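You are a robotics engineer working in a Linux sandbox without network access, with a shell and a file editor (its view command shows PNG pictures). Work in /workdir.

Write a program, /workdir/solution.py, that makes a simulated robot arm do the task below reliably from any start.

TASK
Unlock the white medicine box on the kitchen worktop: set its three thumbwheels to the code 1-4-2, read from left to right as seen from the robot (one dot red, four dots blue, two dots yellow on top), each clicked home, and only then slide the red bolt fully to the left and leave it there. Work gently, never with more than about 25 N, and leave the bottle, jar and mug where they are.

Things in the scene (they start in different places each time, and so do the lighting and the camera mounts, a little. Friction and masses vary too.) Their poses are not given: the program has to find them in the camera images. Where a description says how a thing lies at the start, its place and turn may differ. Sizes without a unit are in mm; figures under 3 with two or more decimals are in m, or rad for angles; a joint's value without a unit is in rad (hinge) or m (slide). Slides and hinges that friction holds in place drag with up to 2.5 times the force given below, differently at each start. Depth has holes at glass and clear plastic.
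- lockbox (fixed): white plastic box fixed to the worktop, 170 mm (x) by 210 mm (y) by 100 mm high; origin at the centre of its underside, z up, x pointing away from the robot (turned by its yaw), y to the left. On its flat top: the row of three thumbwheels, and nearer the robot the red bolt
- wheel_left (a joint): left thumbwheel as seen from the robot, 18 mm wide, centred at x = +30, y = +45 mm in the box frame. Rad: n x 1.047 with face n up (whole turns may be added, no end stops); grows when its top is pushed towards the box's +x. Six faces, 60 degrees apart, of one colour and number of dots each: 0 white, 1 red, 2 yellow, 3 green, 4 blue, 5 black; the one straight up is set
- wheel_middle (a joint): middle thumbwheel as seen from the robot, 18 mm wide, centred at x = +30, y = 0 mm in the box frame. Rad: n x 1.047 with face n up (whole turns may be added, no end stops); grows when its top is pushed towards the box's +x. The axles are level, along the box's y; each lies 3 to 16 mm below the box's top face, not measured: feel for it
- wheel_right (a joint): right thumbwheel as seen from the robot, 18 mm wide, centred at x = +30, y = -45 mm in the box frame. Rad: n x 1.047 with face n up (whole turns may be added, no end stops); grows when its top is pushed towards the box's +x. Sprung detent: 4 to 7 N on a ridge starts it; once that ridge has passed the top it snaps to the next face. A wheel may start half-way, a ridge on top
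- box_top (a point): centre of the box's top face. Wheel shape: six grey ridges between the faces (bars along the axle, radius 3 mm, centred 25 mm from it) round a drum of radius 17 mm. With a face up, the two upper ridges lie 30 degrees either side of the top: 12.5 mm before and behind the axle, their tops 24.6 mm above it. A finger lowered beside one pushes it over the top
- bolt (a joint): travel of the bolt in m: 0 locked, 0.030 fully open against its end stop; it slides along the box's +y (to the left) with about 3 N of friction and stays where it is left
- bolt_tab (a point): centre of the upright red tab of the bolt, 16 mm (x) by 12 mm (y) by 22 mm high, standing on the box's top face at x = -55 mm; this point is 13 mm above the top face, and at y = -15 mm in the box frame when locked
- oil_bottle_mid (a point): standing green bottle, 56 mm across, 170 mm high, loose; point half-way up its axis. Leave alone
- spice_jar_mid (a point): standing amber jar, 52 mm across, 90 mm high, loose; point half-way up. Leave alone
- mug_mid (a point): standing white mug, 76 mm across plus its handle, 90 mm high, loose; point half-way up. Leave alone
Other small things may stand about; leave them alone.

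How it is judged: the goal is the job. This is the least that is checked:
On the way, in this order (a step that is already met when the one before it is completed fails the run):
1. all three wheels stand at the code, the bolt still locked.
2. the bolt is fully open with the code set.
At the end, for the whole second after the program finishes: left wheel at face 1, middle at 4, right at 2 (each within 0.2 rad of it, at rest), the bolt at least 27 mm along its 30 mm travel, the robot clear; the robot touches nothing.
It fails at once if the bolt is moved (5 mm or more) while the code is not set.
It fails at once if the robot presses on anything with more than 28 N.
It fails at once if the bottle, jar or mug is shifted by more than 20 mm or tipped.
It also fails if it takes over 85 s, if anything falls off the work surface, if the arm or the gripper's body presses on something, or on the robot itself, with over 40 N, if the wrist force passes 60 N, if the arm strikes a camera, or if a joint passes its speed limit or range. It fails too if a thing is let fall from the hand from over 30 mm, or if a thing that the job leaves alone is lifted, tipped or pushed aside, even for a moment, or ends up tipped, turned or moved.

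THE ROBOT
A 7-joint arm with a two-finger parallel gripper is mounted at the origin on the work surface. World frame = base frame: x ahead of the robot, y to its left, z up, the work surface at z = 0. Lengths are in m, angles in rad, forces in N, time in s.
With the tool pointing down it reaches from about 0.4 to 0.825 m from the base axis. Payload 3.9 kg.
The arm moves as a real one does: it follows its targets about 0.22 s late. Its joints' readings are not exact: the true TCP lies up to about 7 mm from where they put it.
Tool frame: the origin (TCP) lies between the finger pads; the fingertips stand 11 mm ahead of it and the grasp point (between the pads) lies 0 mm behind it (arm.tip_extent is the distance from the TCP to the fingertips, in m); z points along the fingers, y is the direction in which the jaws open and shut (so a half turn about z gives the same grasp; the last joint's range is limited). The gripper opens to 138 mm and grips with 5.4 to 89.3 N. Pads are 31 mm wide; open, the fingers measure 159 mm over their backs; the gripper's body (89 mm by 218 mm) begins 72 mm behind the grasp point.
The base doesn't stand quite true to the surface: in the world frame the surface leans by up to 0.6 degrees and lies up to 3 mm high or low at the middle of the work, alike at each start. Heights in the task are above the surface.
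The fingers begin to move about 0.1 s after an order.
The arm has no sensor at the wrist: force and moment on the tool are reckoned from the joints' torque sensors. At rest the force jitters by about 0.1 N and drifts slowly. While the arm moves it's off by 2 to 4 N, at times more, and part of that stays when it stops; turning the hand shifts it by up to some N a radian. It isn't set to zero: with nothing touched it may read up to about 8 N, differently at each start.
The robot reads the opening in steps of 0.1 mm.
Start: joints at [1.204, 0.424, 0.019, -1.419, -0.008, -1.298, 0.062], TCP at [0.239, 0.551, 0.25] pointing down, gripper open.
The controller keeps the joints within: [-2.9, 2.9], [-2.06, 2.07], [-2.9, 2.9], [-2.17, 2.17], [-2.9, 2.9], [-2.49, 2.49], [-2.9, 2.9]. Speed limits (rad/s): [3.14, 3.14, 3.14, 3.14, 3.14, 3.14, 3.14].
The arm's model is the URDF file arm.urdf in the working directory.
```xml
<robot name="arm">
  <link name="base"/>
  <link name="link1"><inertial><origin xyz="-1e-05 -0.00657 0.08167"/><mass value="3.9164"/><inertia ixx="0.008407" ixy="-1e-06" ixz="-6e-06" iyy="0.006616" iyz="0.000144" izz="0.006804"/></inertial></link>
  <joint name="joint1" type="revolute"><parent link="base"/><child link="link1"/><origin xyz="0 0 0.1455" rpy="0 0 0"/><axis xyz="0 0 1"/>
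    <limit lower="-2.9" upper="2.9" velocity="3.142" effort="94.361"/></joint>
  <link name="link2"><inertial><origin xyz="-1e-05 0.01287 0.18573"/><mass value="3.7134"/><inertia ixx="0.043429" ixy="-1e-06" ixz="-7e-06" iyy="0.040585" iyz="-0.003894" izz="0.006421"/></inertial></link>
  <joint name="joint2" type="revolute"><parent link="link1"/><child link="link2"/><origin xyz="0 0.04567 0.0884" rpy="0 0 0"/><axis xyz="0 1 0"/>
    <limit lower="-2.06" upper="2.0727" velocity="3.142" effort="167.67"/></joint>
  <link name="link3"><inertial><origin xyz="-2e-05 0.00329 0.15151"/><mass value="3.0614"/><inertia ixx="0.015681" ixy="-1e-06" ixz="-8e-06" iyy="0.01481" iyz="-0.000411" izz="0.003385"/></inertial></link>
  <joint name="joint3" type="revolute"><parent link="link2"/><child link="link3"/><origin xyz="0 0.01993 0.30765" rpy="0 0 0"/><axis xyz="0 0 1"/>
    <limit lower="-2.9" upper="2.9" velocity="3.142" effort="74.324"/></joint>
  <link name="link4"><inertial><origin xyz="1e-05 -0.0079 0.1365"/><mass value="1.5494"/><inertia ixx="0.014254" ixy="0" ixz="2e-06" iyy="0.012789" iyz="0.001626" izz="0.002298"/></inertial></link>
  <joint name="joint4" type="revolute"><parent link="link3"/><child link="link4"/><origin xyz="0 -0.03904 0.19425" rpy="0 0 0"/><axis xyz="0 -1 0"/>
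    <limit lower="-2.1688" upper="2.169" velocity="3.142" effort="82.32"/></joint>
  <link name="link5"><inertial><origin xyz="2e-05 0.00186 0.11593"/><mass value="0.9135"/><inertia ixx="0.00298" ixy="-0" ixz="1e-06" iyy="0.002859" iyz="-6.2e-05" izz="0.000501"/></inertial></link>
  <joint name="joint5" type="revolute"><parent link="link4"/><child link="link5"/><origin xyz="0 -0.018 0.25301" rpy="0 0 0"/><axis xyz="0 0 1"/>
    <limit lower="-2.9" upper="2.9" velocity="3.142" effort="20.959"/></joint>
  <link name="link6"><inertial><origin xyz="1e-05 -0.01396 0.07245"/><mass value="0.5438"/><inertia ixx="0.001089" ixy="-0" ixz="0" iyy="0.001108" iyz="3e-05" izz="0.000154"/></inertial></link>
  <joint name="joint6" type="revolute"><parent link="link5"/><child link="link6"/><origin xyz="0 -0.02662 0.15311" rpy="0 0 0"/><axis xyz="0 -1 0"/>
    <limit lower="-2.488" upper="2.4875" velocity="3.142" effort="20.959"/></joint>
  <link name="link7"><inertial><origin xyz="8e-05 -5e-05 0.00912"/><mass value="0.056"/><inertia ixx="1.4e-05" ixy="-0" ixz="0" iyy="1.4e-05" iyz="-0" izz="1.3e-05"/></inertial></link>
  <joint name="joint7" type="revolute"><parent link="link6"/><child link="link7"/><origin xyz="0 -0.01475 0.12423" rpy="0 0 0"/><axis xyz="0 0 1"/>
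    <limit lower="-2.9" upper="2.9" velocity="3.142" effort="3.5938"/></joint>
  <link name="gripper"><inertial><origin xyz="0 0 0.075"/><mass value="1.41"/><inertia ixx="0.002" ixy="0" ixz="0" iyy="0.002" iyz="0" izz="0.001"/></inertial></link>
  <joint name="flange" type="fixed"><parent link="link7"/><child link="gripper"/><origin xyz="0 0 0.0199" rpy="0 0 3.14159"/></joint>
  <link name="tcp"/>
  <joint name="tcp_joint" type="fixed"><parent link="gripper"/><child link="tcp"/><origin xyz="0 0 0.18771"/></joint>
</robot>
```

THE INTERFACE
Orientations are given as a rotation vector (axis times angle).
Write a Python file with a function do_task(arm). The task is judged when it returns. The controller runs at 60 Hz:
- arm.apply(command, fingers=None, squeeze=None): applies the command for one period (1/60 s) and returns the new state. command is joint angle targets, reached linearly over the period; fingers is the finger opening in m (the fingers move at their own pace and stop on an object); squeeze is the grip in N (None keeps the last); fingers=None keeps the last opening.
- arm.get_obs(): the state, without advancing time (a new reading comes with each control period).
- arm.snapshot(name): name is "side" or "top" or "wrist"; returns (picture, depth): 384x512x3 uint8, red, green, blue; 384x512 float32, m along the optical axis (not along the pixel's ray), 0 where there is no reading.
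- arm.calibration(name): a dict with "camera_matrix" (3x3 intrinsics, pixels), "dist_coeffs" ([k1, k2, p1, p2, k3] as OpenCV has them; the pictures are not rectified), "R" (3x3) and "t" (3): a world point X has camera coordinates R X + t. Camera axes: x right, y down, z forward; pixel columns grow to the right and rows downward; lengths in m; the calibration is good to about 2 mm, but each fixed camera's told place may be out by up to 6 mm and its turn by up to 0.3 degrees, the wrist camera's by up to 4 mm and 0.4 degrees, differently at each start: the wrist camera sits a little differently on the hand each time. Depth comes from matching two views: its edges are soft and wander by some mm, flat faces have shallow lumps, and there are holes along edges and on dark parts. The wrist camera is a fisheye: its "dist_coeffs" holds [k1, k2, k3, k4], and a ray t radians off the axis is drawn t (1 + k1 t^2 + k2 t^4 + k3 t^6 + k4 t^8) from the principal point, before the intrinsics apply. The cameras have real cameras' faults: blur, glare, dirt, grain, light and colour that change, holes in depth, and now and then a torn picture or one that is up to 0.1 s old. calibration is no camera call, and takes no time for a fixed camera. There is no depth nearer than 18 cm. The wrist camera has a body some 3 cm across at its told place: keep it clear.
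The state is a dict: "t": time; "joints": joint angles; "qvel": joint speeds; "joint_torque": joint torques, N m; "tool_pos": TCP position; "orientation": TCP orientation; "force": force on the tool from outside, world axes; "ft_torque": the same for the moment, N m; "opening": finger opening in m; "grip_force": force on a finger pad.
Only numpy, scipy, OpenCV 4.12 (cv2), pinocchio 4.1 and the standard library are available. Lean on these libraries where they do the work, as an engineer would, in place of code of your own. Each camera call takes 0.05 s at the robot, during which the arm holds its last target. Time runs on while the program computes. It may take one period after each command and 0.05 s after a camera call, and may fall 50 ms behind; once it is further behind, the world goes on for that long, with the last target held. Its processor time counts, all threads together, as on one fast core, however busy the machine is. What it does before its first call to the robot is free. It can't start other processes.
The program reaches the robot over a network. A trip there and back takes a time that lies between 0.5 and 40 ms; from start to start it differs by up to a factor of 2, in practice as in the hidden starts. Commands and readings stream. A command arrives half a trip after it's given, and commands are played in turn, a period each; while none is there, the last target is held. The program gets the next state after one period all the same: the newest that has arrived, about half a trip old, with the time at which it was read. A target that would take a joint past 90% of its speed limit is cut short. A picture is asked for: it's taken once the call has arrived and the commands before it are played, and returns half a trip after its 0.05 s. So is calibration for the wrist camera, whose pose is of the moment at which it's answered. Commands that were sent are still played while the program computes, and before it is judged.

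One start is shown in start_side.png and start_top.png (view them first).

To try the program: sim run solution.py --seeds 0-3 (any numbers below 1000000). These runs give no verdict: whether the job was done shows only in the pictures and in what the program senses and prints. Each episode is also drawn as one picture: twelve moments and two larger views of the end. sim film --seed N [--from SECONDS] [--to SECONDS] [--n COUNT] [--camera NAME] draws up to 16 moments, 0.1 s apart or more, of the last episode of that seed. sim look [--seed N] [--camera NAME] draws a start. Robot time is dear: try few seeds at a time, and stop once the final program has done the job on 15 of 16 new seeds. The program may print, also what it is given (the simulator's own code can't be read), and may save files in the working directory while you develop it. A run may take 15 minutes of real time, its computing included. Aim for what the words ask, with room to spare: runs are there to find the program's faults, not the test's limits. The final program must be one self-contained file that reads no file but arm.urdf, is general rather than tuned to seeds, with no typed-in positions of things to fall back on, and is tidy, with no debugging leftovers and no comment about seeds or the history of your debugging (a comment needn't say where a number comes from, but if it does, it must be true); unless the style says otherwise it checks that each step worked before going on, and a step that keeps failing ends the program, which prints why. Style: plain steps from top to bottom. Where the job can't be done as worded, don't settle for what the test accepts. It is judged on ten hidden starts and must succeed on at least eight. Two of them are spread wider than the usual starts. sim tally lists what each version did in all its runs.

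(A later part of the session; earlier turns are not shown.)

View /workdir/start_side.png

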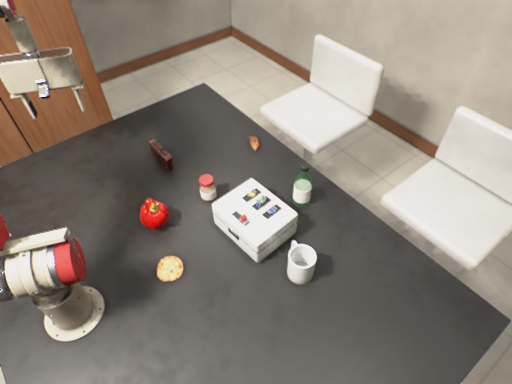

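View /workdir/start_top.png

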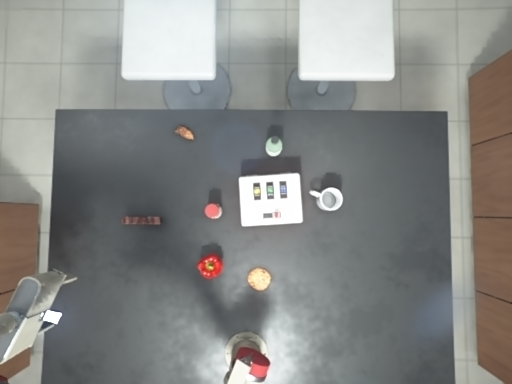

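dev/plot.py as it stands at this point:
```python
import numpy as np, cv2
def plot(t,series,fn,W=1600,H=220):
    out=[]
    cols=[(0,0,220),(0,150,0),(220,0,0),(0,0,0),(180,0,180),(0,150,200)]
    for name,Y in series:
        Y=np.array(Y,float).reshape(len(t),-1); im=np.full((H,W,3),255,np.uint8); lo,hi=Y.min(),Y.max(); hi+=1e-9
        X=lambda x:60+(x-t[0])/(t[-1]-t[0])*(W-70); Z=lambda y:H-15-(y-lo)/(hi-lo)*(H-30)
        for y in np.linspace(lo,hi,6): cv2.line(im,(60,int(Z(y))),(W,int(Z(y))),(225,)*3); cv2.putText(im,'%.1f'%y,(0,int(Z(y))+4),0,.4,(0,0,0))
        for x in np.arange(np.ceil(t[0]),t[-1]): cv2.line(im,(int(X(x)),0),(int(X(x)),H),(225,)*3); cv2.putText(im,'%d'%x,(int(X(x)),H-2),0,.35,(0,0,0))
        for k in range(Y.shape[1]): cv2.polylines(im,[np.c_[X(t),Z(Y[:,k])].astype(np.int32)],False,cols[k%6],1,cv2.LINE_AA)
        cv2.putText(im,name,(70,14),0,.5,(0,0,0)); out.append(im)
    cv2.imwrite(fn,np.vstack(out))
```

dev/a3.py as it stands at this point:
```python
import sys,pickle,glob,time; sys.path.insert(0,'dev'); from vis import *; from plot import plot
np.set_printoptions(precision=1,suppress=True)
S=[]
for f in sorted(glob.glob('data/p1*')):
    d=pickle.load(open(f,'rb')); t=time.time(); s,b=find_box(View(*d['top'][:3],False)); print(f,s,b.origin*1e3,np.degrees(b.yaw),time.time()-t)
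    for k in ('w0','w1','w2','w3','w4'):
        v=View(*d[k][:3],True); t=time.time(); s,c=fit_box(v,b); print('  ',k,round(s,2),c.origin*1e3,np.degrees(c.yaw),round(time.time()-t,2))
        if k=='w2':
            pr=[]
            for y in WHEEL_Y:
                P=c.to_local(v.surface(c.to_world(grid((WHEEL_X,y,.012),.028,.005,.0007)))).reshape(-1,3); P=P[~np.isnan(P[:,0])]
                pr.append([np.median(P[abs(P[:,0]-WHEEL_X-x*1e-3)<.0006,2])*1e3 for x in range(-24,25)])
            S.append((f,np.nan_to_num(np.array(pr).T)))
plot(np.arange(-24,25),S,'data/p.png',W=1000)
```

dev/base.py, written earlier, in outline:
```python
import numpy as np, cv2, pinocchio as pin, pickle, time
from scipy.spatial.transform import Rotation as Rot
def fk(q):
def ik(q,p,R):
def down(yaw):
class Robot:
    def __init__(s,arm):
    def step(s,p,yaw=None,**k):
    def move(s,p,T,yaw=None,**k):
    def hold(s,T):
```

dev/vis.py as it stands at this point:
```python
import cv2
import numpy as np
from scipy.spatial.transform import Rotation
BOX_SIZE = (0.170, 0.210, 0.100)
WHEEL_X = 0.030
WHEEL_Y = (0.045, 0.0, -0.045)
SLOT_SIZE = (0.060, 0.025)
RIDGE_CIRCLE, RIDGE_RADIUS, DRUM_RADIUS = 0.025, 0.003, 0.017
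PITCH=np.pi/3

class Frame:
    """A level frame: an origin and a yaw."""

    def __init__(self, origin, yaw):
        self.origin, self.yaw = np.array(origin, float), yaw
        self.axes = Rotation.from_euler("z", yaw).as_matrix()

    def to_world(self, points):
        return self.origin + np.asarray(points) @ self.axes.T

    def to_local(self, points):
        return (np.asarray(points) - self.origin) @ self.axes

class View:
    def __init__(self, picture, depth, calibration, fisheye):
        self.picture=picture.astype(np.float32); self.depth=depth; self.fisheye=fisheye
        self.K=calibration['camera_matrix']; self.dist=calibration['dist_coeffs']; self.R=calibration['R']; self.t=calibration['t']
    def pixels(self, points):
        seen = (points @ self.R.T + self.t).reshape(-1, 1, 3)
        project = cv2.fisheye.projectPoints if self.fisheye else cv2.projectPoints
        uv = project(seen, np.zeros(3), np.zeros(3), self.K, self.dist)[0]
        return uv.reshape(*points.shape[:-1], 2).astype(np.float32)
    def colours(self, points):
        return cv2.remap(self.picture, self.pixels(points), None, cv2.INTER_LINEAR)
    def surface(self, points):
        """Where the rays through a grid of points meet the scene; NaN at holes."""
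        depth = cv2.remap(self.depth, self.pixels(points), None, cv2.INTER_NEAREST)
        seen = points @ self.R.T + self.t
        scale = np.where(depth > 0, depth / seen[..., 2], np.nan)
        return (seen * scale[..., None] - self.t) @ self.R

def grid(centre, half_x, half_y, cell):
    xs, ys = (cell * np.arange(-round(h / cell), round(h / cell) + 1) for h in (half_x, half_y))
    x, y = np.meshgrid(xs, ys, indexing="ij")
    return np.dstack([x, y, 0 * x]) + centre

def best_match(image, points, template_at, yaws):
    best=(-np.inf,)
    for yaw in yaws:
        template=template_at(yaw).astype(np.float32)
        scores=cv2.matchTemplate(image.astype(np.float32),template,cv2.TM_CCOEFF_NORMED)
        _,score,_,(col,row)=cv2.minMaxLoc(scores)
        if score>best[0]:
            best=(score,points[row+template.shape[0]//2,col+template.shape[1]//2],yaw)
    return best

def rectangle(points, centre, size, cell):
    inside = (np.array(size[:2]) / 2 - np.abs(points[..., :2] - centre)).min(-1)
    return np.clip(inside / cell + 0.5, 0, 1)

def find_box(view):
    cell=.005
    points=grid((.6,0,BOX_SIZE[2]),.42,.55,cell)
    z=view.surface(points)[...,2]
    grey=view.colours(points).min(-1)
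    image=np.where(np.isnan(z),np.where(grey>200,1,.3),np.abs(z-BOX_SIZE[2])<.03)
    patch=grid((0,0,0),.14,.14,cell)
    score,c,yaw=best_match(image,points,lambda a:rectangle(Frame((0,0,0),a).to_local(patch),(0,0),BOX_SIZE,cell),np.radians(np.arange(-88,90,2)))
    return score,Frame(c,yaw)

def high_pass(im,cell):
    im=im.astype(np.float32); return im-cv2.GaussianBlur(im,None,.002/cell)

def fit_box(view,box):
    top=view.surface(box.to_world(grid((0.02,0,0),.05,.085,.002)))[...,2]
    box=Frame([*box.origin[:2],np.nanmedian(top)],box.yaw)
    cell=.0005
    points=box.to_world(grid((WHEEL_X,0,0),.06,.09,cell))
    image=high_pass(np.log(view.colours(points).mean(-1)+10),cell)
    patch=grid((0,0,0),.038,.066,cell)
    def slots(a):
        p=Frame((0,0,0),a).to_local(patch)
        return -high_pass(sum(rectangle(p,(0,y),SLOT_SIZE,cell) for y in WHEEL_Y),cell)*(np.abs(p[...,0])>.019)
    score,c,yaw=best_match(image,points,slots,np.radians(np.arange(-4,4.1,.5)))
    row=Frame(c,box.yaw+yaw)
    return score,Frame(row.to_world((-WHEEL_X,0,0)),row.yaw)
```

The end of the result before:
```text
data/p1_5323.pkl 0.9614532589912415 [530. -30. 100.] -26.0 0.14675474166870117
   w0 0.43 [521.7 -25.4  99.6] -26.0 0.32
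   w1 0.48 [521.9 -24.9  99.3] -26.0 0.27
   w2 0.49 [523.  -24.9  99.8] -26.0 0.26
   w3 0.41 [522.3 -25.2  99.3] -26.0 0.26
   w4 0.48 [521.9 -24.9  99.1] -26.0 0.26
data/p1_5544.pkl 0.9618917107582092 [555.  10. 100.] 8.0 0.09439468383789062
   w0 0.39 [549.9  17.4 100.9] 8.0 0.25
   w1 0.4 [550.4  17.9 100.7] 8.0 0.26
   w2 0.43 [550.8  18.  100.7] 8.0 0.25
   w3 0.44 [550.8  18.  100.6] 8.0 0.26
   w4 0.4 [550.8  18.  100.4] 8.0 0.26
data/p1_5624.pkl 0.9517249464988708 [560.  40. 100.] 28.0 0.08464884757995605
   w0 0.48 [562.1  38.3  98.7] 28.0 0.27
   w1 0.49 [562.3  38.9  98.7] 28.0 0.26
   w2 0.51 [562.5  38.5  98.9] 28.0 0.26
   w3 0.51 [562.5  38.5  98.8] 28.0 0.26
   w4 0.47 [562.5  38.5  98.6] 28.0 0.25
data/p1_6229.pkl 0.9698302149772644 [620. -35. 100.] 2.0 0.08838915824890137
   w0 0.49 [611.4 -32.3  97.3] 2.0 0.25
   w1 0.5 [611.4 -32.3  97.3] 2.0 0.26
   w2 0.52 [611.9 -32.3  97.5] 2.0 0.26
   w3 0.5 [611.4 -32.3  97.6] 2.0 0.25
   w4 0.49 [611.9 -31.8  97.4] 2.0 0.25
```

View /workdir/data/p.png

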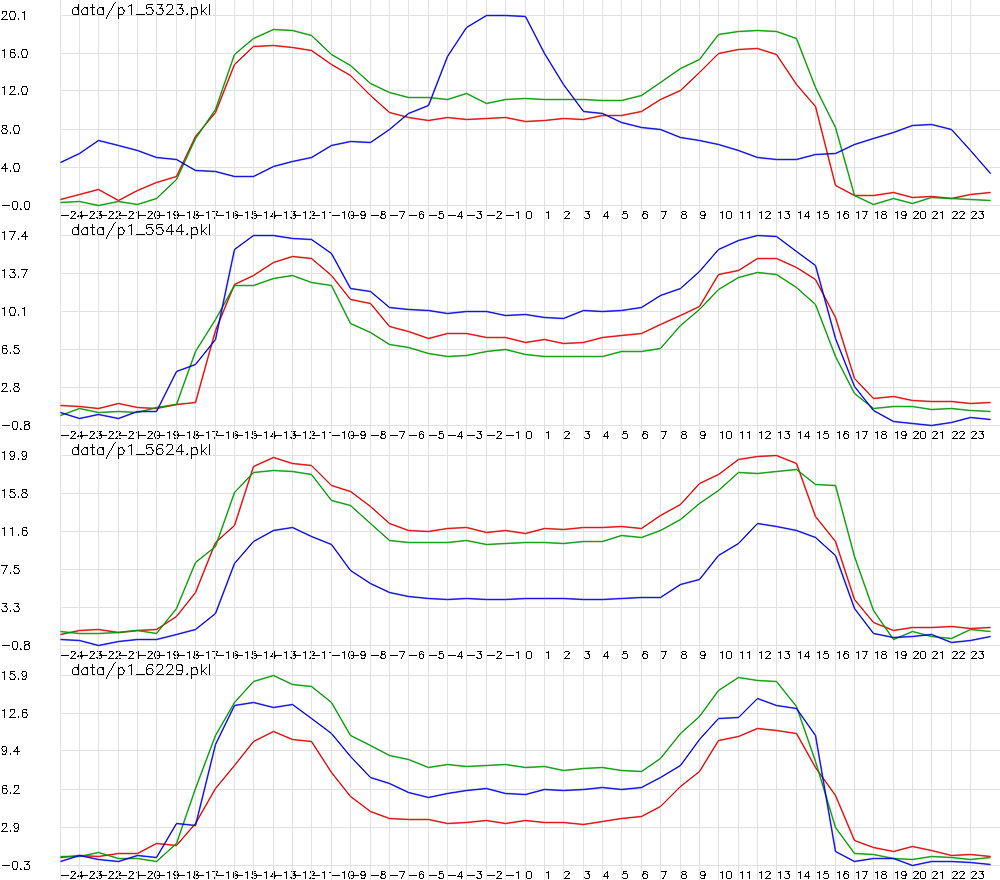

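```bash
cd /workdir; python3 - <<'E'
s=open('dev/vis.py').read()
s=s[:s.index('def high_pass')]
s+='''
def edges(im,cell):
    im=im.astype(np.float32); return cv2.GaussianBlur(im,None,.001/cell)-cv2.GaussianBlur(im,None,.002/cell)

def fit_box(view,box):
    top=view.surface(box.to_world(grid((0.02,0,0),.05,.085,.002)))[...,2]
    box=Frame([*box.origin[:2],np.nanmedian(top)],box.yaw)
    cell=.001
    points=box.to_world(grid((WHEEL_X,0,0),.06,.09,cell))
    image=edges(np.log(view.colours(points).mean(-1)+10),cell)
    patch=grid((0,0,0),.038,.066,cell)
    def slots(a):
        p=Frame((0,0,0),a).to_local(patch)
        return -edges(sum(rectangle(p,(0,y),SLOT_SIZE,cell) for y in WHEEL_Y),cell)
    score,c,yaw=best_match(image,points,slots,np.radians(np.arange(-6,6.1,2)))
    from scipy.optimize import minimize
    keep=np.abs(patch[...,0])>.021
    model=slots(0)[keep]
    def misfit(v):
        p=box.to_local(Frame(c+[v[0]*1e-3,v[1]*1e-3,0],box.yaw+yaw+np.radians(v[2])).to_world(patch[keep]))
        ij=(p[:,:2]-box.to_local(points[0,0])[:2])/cell
        from scipy.ndimage import map_coordinates
        return -np.corrcoef(map_coordinates(image,ij.T,order=1),model)[0,1]
    r=minimize(misfit,np.zeros(3),method='Nelder-Mead',options=dict(initial_simplex=np.vstack([np.zeros(3),np.eye(3)]),xatol=.05,fatol=1e-3))
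    v=r.x
    row=Frame(c+[v[0]*1e-3,v[1]*1e-3,0],box.yaw+yaw+np.radians(v[2]))
    return (round(score,2),round(-r.fun,2)),Frame(row.to_world((-WHEEL_X,0,0)),row.yaw)

def wheel_outline(x,turn):
    h=np.sqrt(np.clip(DRUM_RADIUS**2-x**2,0,None))
    for a in turn+PITCH*np.array([-1.5,-.5,.5,1.5]):
        gap=np.abs(x-RIDGE_CIRCLE*np.sin(a))
        h=np.where(gap<RIDGE_RADIUS+.0005,np.maximum(h,RIDGE_CIRCLE*np.cos(a)+np.sqrt(np.clip(RIDGE_RADIUS**2-gap**2,0,None))),h)
    return h

def read_wheel(view,box,y):
    P=box.to_local(view.surface(box.to_world(grid((WHEEL_X,y,.012),.017,.006,.001)))).reshape(-1,3)
    ok=~np.isnan(P[:,0]); P=P[ok]
    fits=[]
    for turn in np.radians(np.arange(-30,30,2)):
        r=P[:,2]-wheel_outline(P[:,0]-WHEEL_X,turn); z=np.median(r)
        fits.append((np.mean(np.minimum(abs(r-z),.004)),turn,z))
    cost,turn,z=min(fits)
    c=np.array([WHEEL_X+DRUM_RADIUS*np.sin(turn),y,z+DRUM_RADIUS*np.cos(turn)])
    face=view.colours(box.to_world(grid(c,.005,.006,.001))).reshape(-1,3)
    white=np.median(np.vstack([view.colours(box.to_world(grid((WHEEL_X,y+s,0),.015,.003,.002))).reshape(-1,3) for s in (-.0225,.0225)]),0)
    dark=np.median(np.vstack([view.colours(box.to_world(grid((WHEEL_X+s,y,0),.001,.008,.001))).reshape(-1,3) for s in (-.026,.026)]),0)
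    f=(face-dark)/(white-dark)
    return ok.mean(),cost*1e3,np.degrees(turn),z*1e3,white,dark,np.percentile(f,30,axis=0),np.median(f,0),f.mean(-1).std()
'''
open('dev/vis.py','w').write(s)
E
cat > dev/a3.py <<'E'
import sys,pickle,glob,time; sys.path.insert(0,'dev'); from vis import *; from plot import plot
np.set_printoptions(precision=2,suppress=True,linewidth=200,legacy='1.25')
for f in sorted(glob.glob('data/p1*')):
    d=pickle.load(open(f,'rb')); t=time.time(); s,b=find_box(View(*d['top'][:3],False)); print(f,s,b.origin*1e3,np.degrees(b.yaw),time.time()-t)
    for k in ('w0','w1','w2','w3','w4'):
        v=View(*d[k][:3],True); t=time.time(); s,c=fit_box(v,b); print('  ',k,s,c.origin*1e3,np.degrees(c.yaw),round(time.time()-t,2))
        if k in('w2','w1'):
            for y in WHEEL_Y: print('        ',*[np.round(a,2) for a in read_wheel(v,c,y)])
E
python3 dev/a3.py 2>&1 | grep -v -i warn
```

```text
data/p1_5323.pkl 0.9614532589912415 [530. -30. 100.] -26.0 0.2554612159729004
   w0 (0.69, 0.87) [521.62 -25.11  99.61] -25.961598677498642 0.31
   w1 (0.73, 0.93) [521.89 -24.86  99.3 ] -25.904136750469295 0.08
         0.92 1.57 0.0 -7.38 [249.   247.36 245.55] [115.03 114.52 119.1 ] [0.03 0.01 0.01] [0.2  0.17 0.15] 0.36
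         0.95 1.61 0.0 -5.19 [248.34 245.64 242.72] [108.68 107.86 112.22] [1.   0.96 0.22] [1.01 0.99 0.26] 0.12
         1.0 1.72 26.0 -6.96 [239.5  231.18 226.23] [90.74 88.15 92.05] [-0.15 -0.    0.36] [-0.06  0.05  0.43] 0.2
   w2 (0.71, 0.91) [522.86 -25.05  99.81] -25.872854697945186 0.08
         0.97 1.58 0.0 -7.31 [249.   247.   244.83] [111.61 111.52 117.45] [0.07 0.04 0.02] [0.23 0.19 0.16] 0.36
         0.9 1.56 0.0 -5.42 [245.27 239.84 235.45] [ 97.37  98.93 105.3 ] [1.01 0.96 0.28] [1.03 1.02 0.33] 0.13
         0.92 1.65 24.0 -7.04 [222.57 213.09 206.5 ] [85.33 85.54 93.38] [-0.11  0.03  0.42] [-0.06  0.07  0.48] 0.18
   w3 (0.67, 0.82) [522.2  -24.91  99.35] -25.980774747253676 0.07
   w4 (0.76, 0.91) [522.11 -25.04  99.15] -26.035116885016844 0.08
data/p1_5544.pkl 0.9618917107582092 [555.  10. 100.] 8.0 0.14142417907714844
   w0 (0.7, 0.93) [549.94  17.84 100.87] 7.506858531626459 0.07
   w1 (0.67, 0.94) [550.57  18.29 100.71] 7.581822682982301 0.08
         0.96 1.66 0.0 -9.26 [147.14 139.12 132.93] [39.74 37.25 37.75] [0.05 0.04 0.04] [0.14 0.13 0.13] 0.26
         0.98 1.66 0.0 -10.8 [137.55 129.55 123.81] [38.3  35.8  36.31] [1. 1. 1.] [1.07 1.07 1.07] 0.11
         0.92 1.42 0.0 -6.92 [136.07 128.25 122.31] [31.86 29.47 29.55] [0.17 0.66 0.28] [0.23 0.7  0.32] 0.17
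   w2 (0.67, 0.94) [550.84  18.11 100.68] 7.684139423357117 0.07
         0.93 1.59 0.0 -8.98 [131.84 124.46 118.84] [33.75 31.4  31.66] [0.04 0.04 0.04] [0.16 0.15 0.15] 0.27
         0.92 1.31 0.0 -10.67 [123.75 116.75 111.15] [34.   31.36 31.34] [0.98 0.98 0.99] [1.06 1.06 1.06] 0.1
         0.92 1.44 -2.0 -6.57 [122.1  115.22 109.99] [26.71 24.04 24.95] [0.18 0.65 0.28] [0.21 0.71 0.3 ] 0.17
   w3 (0.67, 0.9) [550.56  18.01 100.6 ] 7.711903252959429 0.07
   w4 (0.68, 0.9) [550.8   18.41 100.44] 7.614209787410427 0.07
data/p1_5624.pkl 0.9517249464988708 [560.  40. 100.] 28.0 0.11252999305725098
   w0 (0.71, 0.91) [562.03  38.17  98.69] 28.23466334903378 0.09
   w1 (0.73, 0.93) [562.52  38.59  98.75] 28.35653651656232 0.07
         0.95 1.44 0.0 -4.84 [145.83 140.3  132.81] [73.47 48.69 53.51] [0.94 0.98 0.98] [1.02 1.04 1.05] 0.08
         0.95 1.48 0.0 -6.07 [119.14 119.66 113.01] [61.83 44.86 48.31] [1.02 0.01 0.01] [1.12 0.04 0.04] 0.2
         0.97 1.56 -2.0 -12.3 [96.03 97.36 91.93] [42.56 35.99 37.67] [-0.04  0.54  0.13] [0.02 0.6  0.2 ] 0.21
   w2 (0.71, 0.93) [562.72  38.46  98.93] 28.339666521686652 0.07
         0.98 1.47 0.0 -4.56 [127.2  123.48 117.26] [63.92 43.05 46.89] [0.97 0.99 0.99] [1.06 1.07 1.07] 0.09
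         0.95 1.31 0.0 -5.96 [85.95 86.77 82.41] [43.88 35.07 37.79] [ 0.91 -0.07 -0.08] [ 1.01 -0.03 -0.05] 0.22
         0.95 1.36 0.0 -12.4 [74.47 76.81 73.36] [23.33 24.   28.77] [0.09 0.52 0.2 ] [0.15 0.56 0.24] 0.18
   w3 (0.7, 0.89) [562.64  38.23  98.81] 28.391744044935585 0.08
   w4 (0.71, 0.91) [562.5   38.1   98.63] 28.31772838351991 0.08
data/p1_6229.pkl 0.9698302149772644 [620. -35. 100.] 2.0 0.12697219848632812
   w0 (0.74, 0.89) [611.46 -32.28  97.3 ] 1.868871520004837 0.1
   w1 (0.72, 0.9) [611.66 -32.28  97.35] 1.7984823864240511 0.1
         1.0 1.6 -2.0 -13.16 [181.48 175.66 171.43] [ 84.1  90.5 104. ] [0.05 0.39 0.12] [0.1  0.43 0.15] 0.22
         0.96 1.6 0.0 -8.41 [171.   163.28 158.92] [73.51 80.1  93.01] [0.07 0.44 0.08] [0.1  0.49 0.12] 0.21
         1.0 1.61 0.0 -10.78 [170.07 161.24 152.85] [63.27 65.34 76.42] [0.96 0.96 1.01] [1.03 1.03 1.07] 0.08
   w2 (0.72, 0.9) [611.73 -32.24  97.53] 1.9065881145489862 0.11
         1.0 1.62 0.0 -13.01 [176.05 168.8  163.61] [79.2  85.03 97.5 ] [0.04 0.39 0.1 ] [0.08 0.43 0.12] 0.22
         0.96 1.5 0.0 -8.52 [163.56 158.11 153.73] [70.67 80.42 93.75] [0.08 0.47 0.18] [0.12 0.51 0.24] 0.23
         0.95 1.47 0.0 -10.74 [163.1  157.   151.21] [62.55 67.05 81.34] [0.99 0.99 1.01] [1.07 1.07 1.08] 0.1
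   w3 (0.68, 0.85) [611.5  -32.11  97.65] 1.6920496803538485 0.11
   w4 (0.71, 0.89) [611.95 -31.95  97.35] 2.001459867483048 0.09
```

```bash
cd /workdir; cat >> dev/vis.py <<'E'

def find_tip(view,obs,yaw):
    tool=Frame(obs['tool_pos']-[0,0,.011],yaw)
    cell=.00025
    points=tool.to_world(grid((.0135,0,0),.013,.026,cell))
    image=edges(np.log(view.colours(points).mean(-1)+10),cell*2)
    p=grid((0,0,0),.005,.018,cell)
    x,y=p[...,0],p[...,1]
    fingers=(x<0)&(y<.010)&(y>-.010+.6*x)
    pads=(x<-.001)&(np.abs(y-.3*x)<.003)
    score,c,_=best_match(image,points,lambda a:-edges(1.0*fingers+.5*pads,cell*2),[0])
    return score,tool.to_local(c)
E
cat > dev/a4.py <<'E'
import sys,pickle,glob,time; sys.path.insert(0,'dev'); from vis import *; from plot import plot
np.set_printoptions(precision=2,suppress=True,linewidth=200,legacy='1.25')
for f in sorted(glob.glob('data/p1*')):
    d=pickle.load(open(f,'rb'))
    for k in ('w1','w2','w2b','w3'):
        s,c=find_tip(View(*d[k][:3],True),d[k][3],d['box'][1]); print(f,k,s,c*1e3)
E
python3 dev/a4.py
(cat dev/base.py dev/vis.py; cat <<'E'
def do_task(arm):
    np.set_printoptions(precision=2,suppress=True,linewidth=200,legacy='1.25')
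    d={}
    r=Robot(arm)
    def snap(k,n='wrist'):
        d[k]=(*arm.snapshot(n),arm.calibration(n),arm.get_obs()); return View(*d[k][:3],n=='wrist')
    s,box=find_box(snap('top','top'))
    W=lambda x,y,z: box.to_world((x,y,z+.011))
    r.move(np.r_[r.p[:2],.28],.5,fingers=0.0,squeeze=40)
    r.move(W(-.06,0,.14),2.5,box.yaw); r.hold(.6)
    s,box=fit_box(snap('w0'),box)
    r.move(W(-.025,0,.05),1,box.yaw); r.hold(.6); v=snap('w1')
    s,box=fit_box(v,box); s,tip=find_tip(v,r.obs,r.yaw); print('tip',s,tip*1e3)
    ws=[read_wheel(v,box,y) for y in WHEEL_Y]
    for w in ws: print(*[np.round(a,2) for a in w])
    def probe(dirn,dist,speed):
        dirn=box.axes@np.array(dirn,float); F=[]; p0=r.p.copy()
        for i in range(int(dist/speed*60)):
            r.step(r.p+dirn*speed*DT); F.append(-r.obs['force']@dirn)
            if i>25 and np.mean(F[-2:])-np.median(F[max(0,i-45):-15])>3.5:
                p=r.obs['tool_pos'].copy(); r.step(r.p+dirn*((p-r.p)@dirn-.002)); r.hold(.3)
                return (box.to_local(p)-[0,0,.011])*1e3
    for y,w in zip(WHEEL_Y[:2],ws):
        z=w[3]*1e-3
        r.move(W(.03,y,z+.033),1); r.hold(.3); p=probe((0,0,-1),.016,.008); print('top',p,p[2]-24.65-w[3]); axle=p[2]*1e-3-.02465
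        r.move(W(.03,y,.035),.4)
        ex=tip[0]
        r.move(W(.03-.0195-ex,y,.035),.7); r.move(W(.03-.0195-ex,y,axle+.0205),.7); r.hold(.3)
        n=120
        for i in range(n):
            x=-.0195+.021*(i+1)/n; r.step(W(.03+x-ex,y,axle+np.interp(x,[-.012,-.003,.0015],[.0205,.0225,.024])))
            if np.linalg.norm(r.obs['force']-r.log[-i-2]['force'])>17: print('abort',x); break
        r.hold(.2)
        r.move(r.p+[0,0,.02],.6); r.move(W(-.015,y,.04),.7); r.hold(.3)
        print(*[np.round(a,2) for a in read_wheel(snap('r%g'%y),box,y)])
    r.move(W(-.024,-.015,.04),.8); r.move(W(-.024,-.015,.014),.8); r.hold(.3); a=probe((-1,0,0),.018,.006)
    r.move(W(-.024,-.015,.014),.4);r.move(W(-.024,-.015,.04),.6); r.move(W(-.086,-.015,.04),.8); r.move(W(-.086,-.015,.014),.8); r.hold(.3); b=probe((1,0,0),.018,.006)
    r.move(W(-.086,-.015,.014),.4); r.move(W(-.086,-.015,.05),.6); r.hold(.3)
    print(a,b,'half',(a[0]-b[0]-16)/2,'front',-63-b[0],'back',a[0]+47)
    d['log']=r.log; d['box']=(box.origin,box.yaw)
    pickle.dump(d,open('data/p2_%d.pkl'%(box.origin[0]*1e4),'wb'))
E
) > dev/p2.py; sim run dev/p2.py --seeds 0-2
```

```text
data/p1_5323.pkl w1 0.3823782801628113 [11.75 -1.5   0.  ]
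data/p1_5323.pkl w2 0.7286322116851807 [12.   -1.25  0.  ]
data/p1_5323.pkl w2b 0.7374024391174316 [12.   -1.25  0.  ]
data/p1_5323.pkl w3 0.4069720208644867 [20.75  3.25  0.  ]
data/p1_5544.pkl w1 0.2504299283027649 [13.5 -0.5  0. ]
data/p1_5544.pkl w2 0.424567312002182 [14.   -0.25  0.  ]
data/p1_5544.pkl w2b 0.4221141040325165 [14.   -0.25  0.  ]
data/p1_5544.pkl w3 0.3871077001094818 [14.   -0.25  0.  ]
data/p1_5624.pkl w1 0.5975342988967896 [13.    2.75  0.  ]
data/p1_5624.pkl w2 0.6685079336166382 [13.    2.75  0.  ]
data/p1_5624.pkl w2b 0.6549866199493408 [12.75  2.5   0.  ]
data/p1_5624.pkl w3 0.6542203426361084 [13.    2.75  0.  ]
data/p1_6229.pkl w1 0.287937730550766 [11.5  7.   0. ]
data/p1_6229.pkl w2 0.6563975811004639 [12.   -0.75  0.  ]
data/p1_6229.pkl w2b 0.6595951318740845 [12.   -0.75  0.  ]
data/p1_6229.pkl w3 0.34153008460998535 [21.5  7.   0. ]
seed 0: ran (35.28 s, 0.29 s of it while the program computed)
  peaks (forces smoothed over 0.04 s; joint_speed as a share of its limit): {'wrist_N': 8.43, 'joint_speed': 0.31}
  printed:
    tip 0.7262166738510132 [12.   -1.25  0.  ]
    0.93 1.4 0.0 -7.48 [249.   247.12 245.06] [114.42 114.09 119.88] [ 0.04  0.01 -0.01] [0.19 0.15 0.11] 0.38
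    0.96 1.49 0.0 -5.59 [247.61 243.71 240.23] [103.81 105.95 109.8 ] [1.   0.96 0.27] [1.01 1.   0.32] 0.13
    0.98 1.61 26.0 -7.12 [227.95 217.65 210.72] [83.36 84.52 92.55] [-0.09  0.06  0.44] [-0.06  0.08  0.49] 0.16
    top [30.36 44.82 16.78] -0.3897800859837268
    0.84 1.55 0.0 -7.91 [247.97 244.13 239.91] [93.79 87.66 85.53] [1.01 1.02 1.02] [1.01 1.03 1.04] 0.02
    top [30.29 -0.09 19.02] -0.040098242348756585
    0.94 1.29 0.0 -5.59 [247.39 242.84 238.92] [103.36 100.91 103.46] [0.17 0.74 0.26] [0.21 0.79 0.29] 0.22
    [-29.48 -15.28  13.98] [-75.69 -15.72  13.88] half 15.10584468404652 front 12.688182175621364 back 17.523507192471676
seed 1: ran (35.33 s, 0.39 s of it while the program computed)
  peaks (forces smoothed over 0.04 s; joint_speed as a share of its limit): {'wrist_N': 8.38, 'joint_speed': 0.3}
  printed:
    tip 0.643372654914856 [13.    2.75  0.  ]
    0.96 1.44 0.0 -4.55 [132.78 129.59 122.06] [67.3 45.5 49.3] [0.97 0.99 1.  ] [1.06 1.06 1.07] 0.1
    0.94 1.35 0.0 -6.15 [101.06 102.2   96.96] [48.73 38.41 38.33] [ 0.93 -0.    0.03] [1.04 0.03 0.06] 0.21
    0.95 1.52 0.0 -12.21 [80.44 83.06 79.37] [26.16 25.63 30.65] [0.09 0.5  0.19] [0.14 0.56 0.23] 0.17
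    top [30.49 44.68 20.8 ] 0.6950482010279888
    0.95 1.32 -2.0 -4.8 [117.85 117.11 112.84] [53.14 46.36 54.12] [ 0.71 -0.03 -0.04] [ 0.77 -0.   -0.02] 0.16
    top [30.69 -0.45 19.72] 1.2260744349465842
    0.91 1.41 -2.0 -5.93 [89.32 92.05 88.08] [43.15 38.17 40.11] [1.33 1.13 0.24] [1.48 1.25 0.29] 0.25
    [-30.25 -15.18  14.1 ] [-76.37 -14.99  13.97] half 15.062763148728706 front 13.374233604496155 back 16.75129269296126
seed 2: ran (34.68 s, 0.3 s of it while the program computed)
  peaks (forces smoothed over 0.04 s; joint_speed as a share of its limit): {'wrist_N': 7.43, 'joint_speed': 0.33}
  printed:
    tip 0.6517257690429688 [12.   -0.75  0.  ]
    1.0 1.55 0.0 -13.07 [168.38 161.45 156.47] [74.88 81.01 93.11] [0.05 0.4  0.09] [0.09 0.44 0.13] 0.21
    0.94 1.33 0.0 -8.46 [157.24 152.   147.72] [66.21 75.61 88.59] [0.09 0.48 0.17] [0.12 0.52 0.24] 0.23
    0.96 1.59 0.0 -10.6 [156.55 150.74 145.1 ] [58.88 63.54 76.45] [1.02 1.02 1.02] [1.09 1.09 1.09] 0.09
    top [31.14 44.78 13.97] 2.3870856197854966
    0.98 1.47 -2.0 -13.07 [176.37 172.46 171.3 ] [ 79.5   91.17 109.  ] [0.04 0.15 0.59] [0.05 0.17 0.63] 0.2
    top [31.1   0.33 18.48] 2.2904559281706707
    0.97 1.36 -2.0 -8.28 [170.43 164.75 160.78] [71.87 79.94 94.2 ] [0.06 0.22 0.73] [0.08 0.24 0.78] 0.19
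    [-28.58 -15.18  13.65] [-74.92 -14.8   13.93] half 15.173181644201357 front 11.922892540759165 back 18.42347074764355
seed 0 drawn, picture: /workdir/pics/film_8_0.png
seed 1 drawn, picture: /workdir/pics/film_8_1.png
seed 2 drawn, picture: /workdir/pics/film_8_2.png
3 run
```

```bash
cd /workdir; cat > dev/a5.py <<'E'
import sys,pickle,glob,time; sys.path.insert(0,'dev'); from vis import *; from plot import plot
S=[]
for f in sorted(glob.glob('data/p2*')):
    d=pickle.load(open(f,'rb')); b=Frame(*d['box']); L=[l for l in d['log'] if 6<l['t']<23]; t=np.array([l['t'] for l in L]); g=lambda k:np.array([l[k] for l in L])
    t=np.linspace(t[0],t[-1],len(t))
    S+=[(f+' xz',np.c_[b.to_local(g('tool_pos'))[:,[0,2]],b.to_local(g('cmd'))[:,[0,2]]].clip(-.01,.045)[:1000]*1e3),('F',(g('force')@b.axes)[:1000])]
plot(np.arange(len(S[0][1]))/60,[(n,s[:len(S[0][1])] if len(s)>=len(S[0][1]) else np.vstack([s]+[s[-1:]]*(len(S[0][1])-len(s)))) for n,s in S],'data/p.png',W=1900,H=240)
E
python3 dev/a5.py
```

View /workdir/data/p.png

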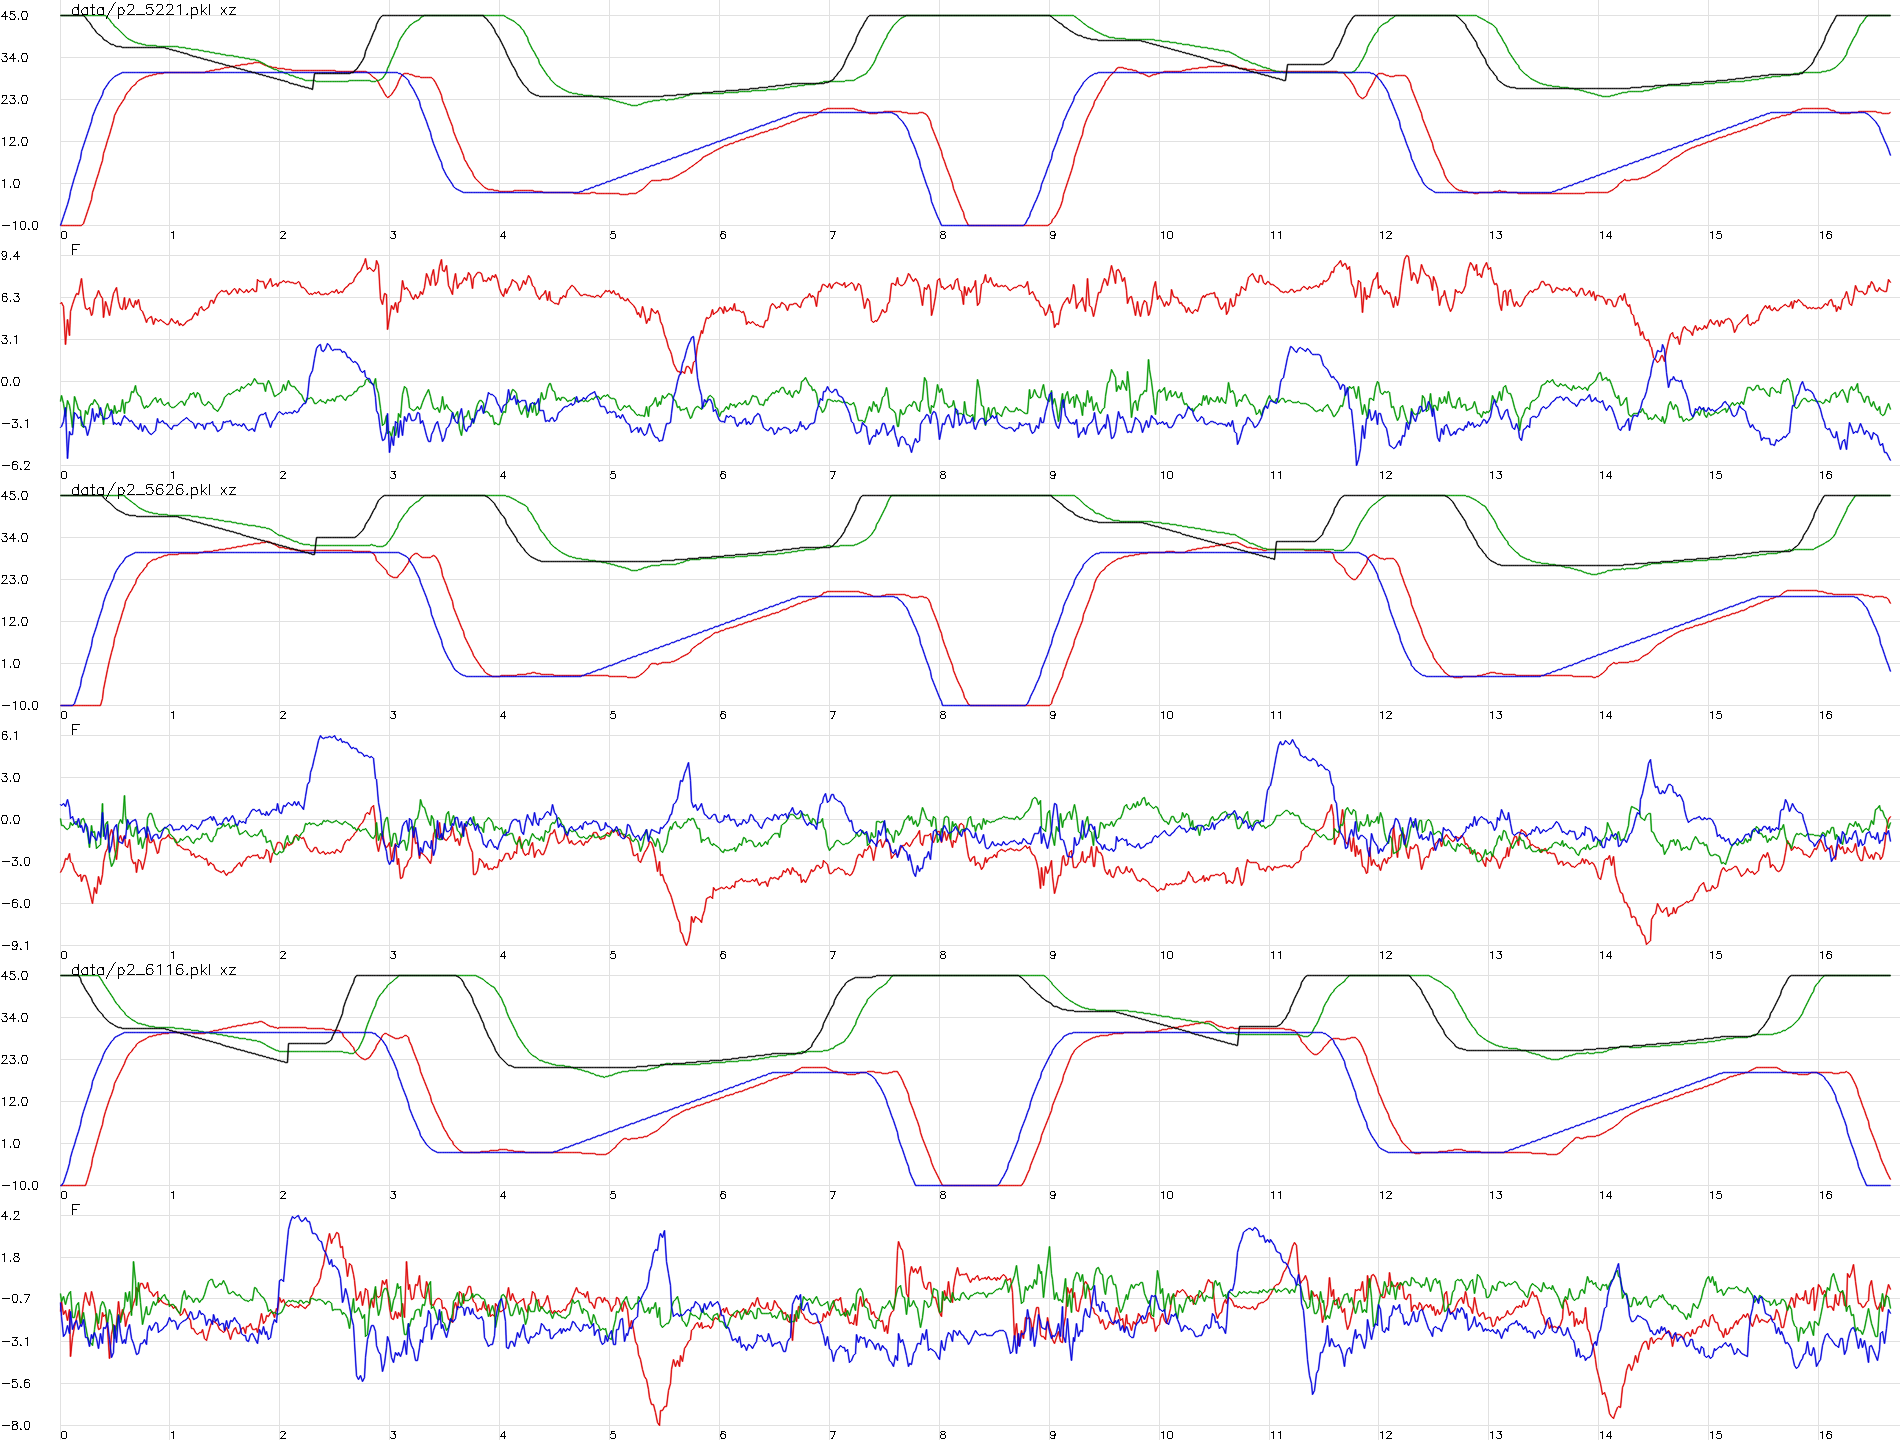

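```bash
cd /workdir; cat > dev/a6.py <<'E'
import sys,pickle,glob; sys.path.insert(0,'dev'); from base import *
np.set_printoptions(precision=2,suppress=True,linewidth=200)
d=pickle.load(open(glob.glob('data/p0*')[0],'rb')); o=d['obs']; R=Rot.from_rotvec(o['orientation']).as_matrix()
Ps=[]
for k in ('side','top'):
    img,dep=d[k]; c=d[k+'_c']; v,u=np.mgrid[:384,:512]
    n=cv2.undistortPoints(np.stack([u,v],-1).reshape(-1,1,2).astype(np.float32),c['camera_matrix'],c['dist_coeffs']).reshape(384,512,2)
    P=((np.dstack([n*dep[...,None],dep])-c['t'])@c['R']-o['tool_pos'])@R; P=P[dep>0]; Ps.append(P[(abs(P)<[.15,.15,.2]).all(1)&(P[:,2]<.03)])
P=np.vstack(Ps)*1e3
for z in range(10,-170,-15):
    q=P[(P[:,2]<=z)&(P[:,2]>z-15)]
    if len(q): print(z,len(q),np.percentile(q[:,0],[1,99]),np.percentile(q[:,1],[1,99]))
for p in ([.34,0,.25],[.38,.1,.12],[.78,.15,.25],[.8,-.15,.12],[.45,-.25,.12]):
  for yaw in (-.9,.9):
    q=o['joints'].copy(); p0=fk(q).translation.copy()
    for u in np.linspace(0,1,50): q=ik(q,p0+(np.array(p)-p0)*u,down(1.16+(yaw-1.16)*u))
    print(p,yaw,q,fk(q).translation-p)
cv2.imwrite('data/v.png',cv2.resize(d['side'][0][:150,:150,::-1],None,fx=5,fy=5,interpolation=cv2.INTER_CUBIC))
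E
python3 dev/a6.py
```

View /workdir/data/v.png

```text
10 33 [-21.58  95.76] [-92.18  82.71]
-5 64 [-25.81  13.79] [-88.84  85.03]
-20 68 [-21.81  24.46] [-84.98  87.12]
-35 73 [-25.89  52.75] [-82.13  88.75]
-50 55 [-35.84  28.32] [-101.12   93.57]
-65 109 [-43.65  31.72] [-137.5  101.1]
-80 227 [-61.45  17.82] [-99.8  113.22]
-95 518 [-54.56   6.81] [-89.94 113.9 ]
-110 577 [-37.23  10.9 ] [-93.9  113.65]
-125 602 [-39.15  19.05] [-91.39 112.27]
-140 641 [-39.01  45.25] [-89.4  109.93]
-155 663 [-41.47  48.02] [-90.21 110.84]
[0.34, 0, 0.25] -0.9 [ 0.07 -0.08  0.03 -2.03  0.   -1.19  0.99] [-0.  0. -0.]
[0.34, 0, 0.25] 0.9 [ 0.07 -0.08  0.03 -2.03  0.   -1.19 -0.81] [-0.  0. -0.]
[0.38, 0.1, 0.12] -0.9 [ 0.32  0.18  0.03 -2.13 -0.01 -0.83  1.25] [-0. -0. -0.]
[0.38, 0.1, 0.12] 0.9 [ 0.32  0.18  0.03 -2.13 -0.01 -0.83 -0.55] [-0. -0. -0.]
[0.78, 0.15, 0.25] -0.9 [ 0.22  0.88  0.03 -0.62 -0.02 -1.64  1.14] [-0. -0. -0.]
[0.78, 0.15, 0.25] 0.9 [ 0.22  0.88  0.03 -0.62 -0.02 -1.64 -0.66] [-0. -0. -0.]
[0.8, -0.15, 0.12] -0.9 [-0.15  0.96  0.03 -0.78 -0.02 -1.4   0.76] [-0.  0. -0.]
[0.8, -0.15, 0.12] 0.9 [-0.15  0.96  0.03 -0.78 -0.02 -1.4  -1.04] [-0.  0. -0.]
[0.45, -0.25, 0.12] -0.9 [-0.46  0.39  0.03 -1.84 -0.01 -0.92  0.47] [-0.  0.  0.]
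[0.45, -0.25, 0.12] 0.9 [-0.46  0.39  0.03 -1.84 -0.01 -0.92 -1.33] [-0.  0.  0.]
```

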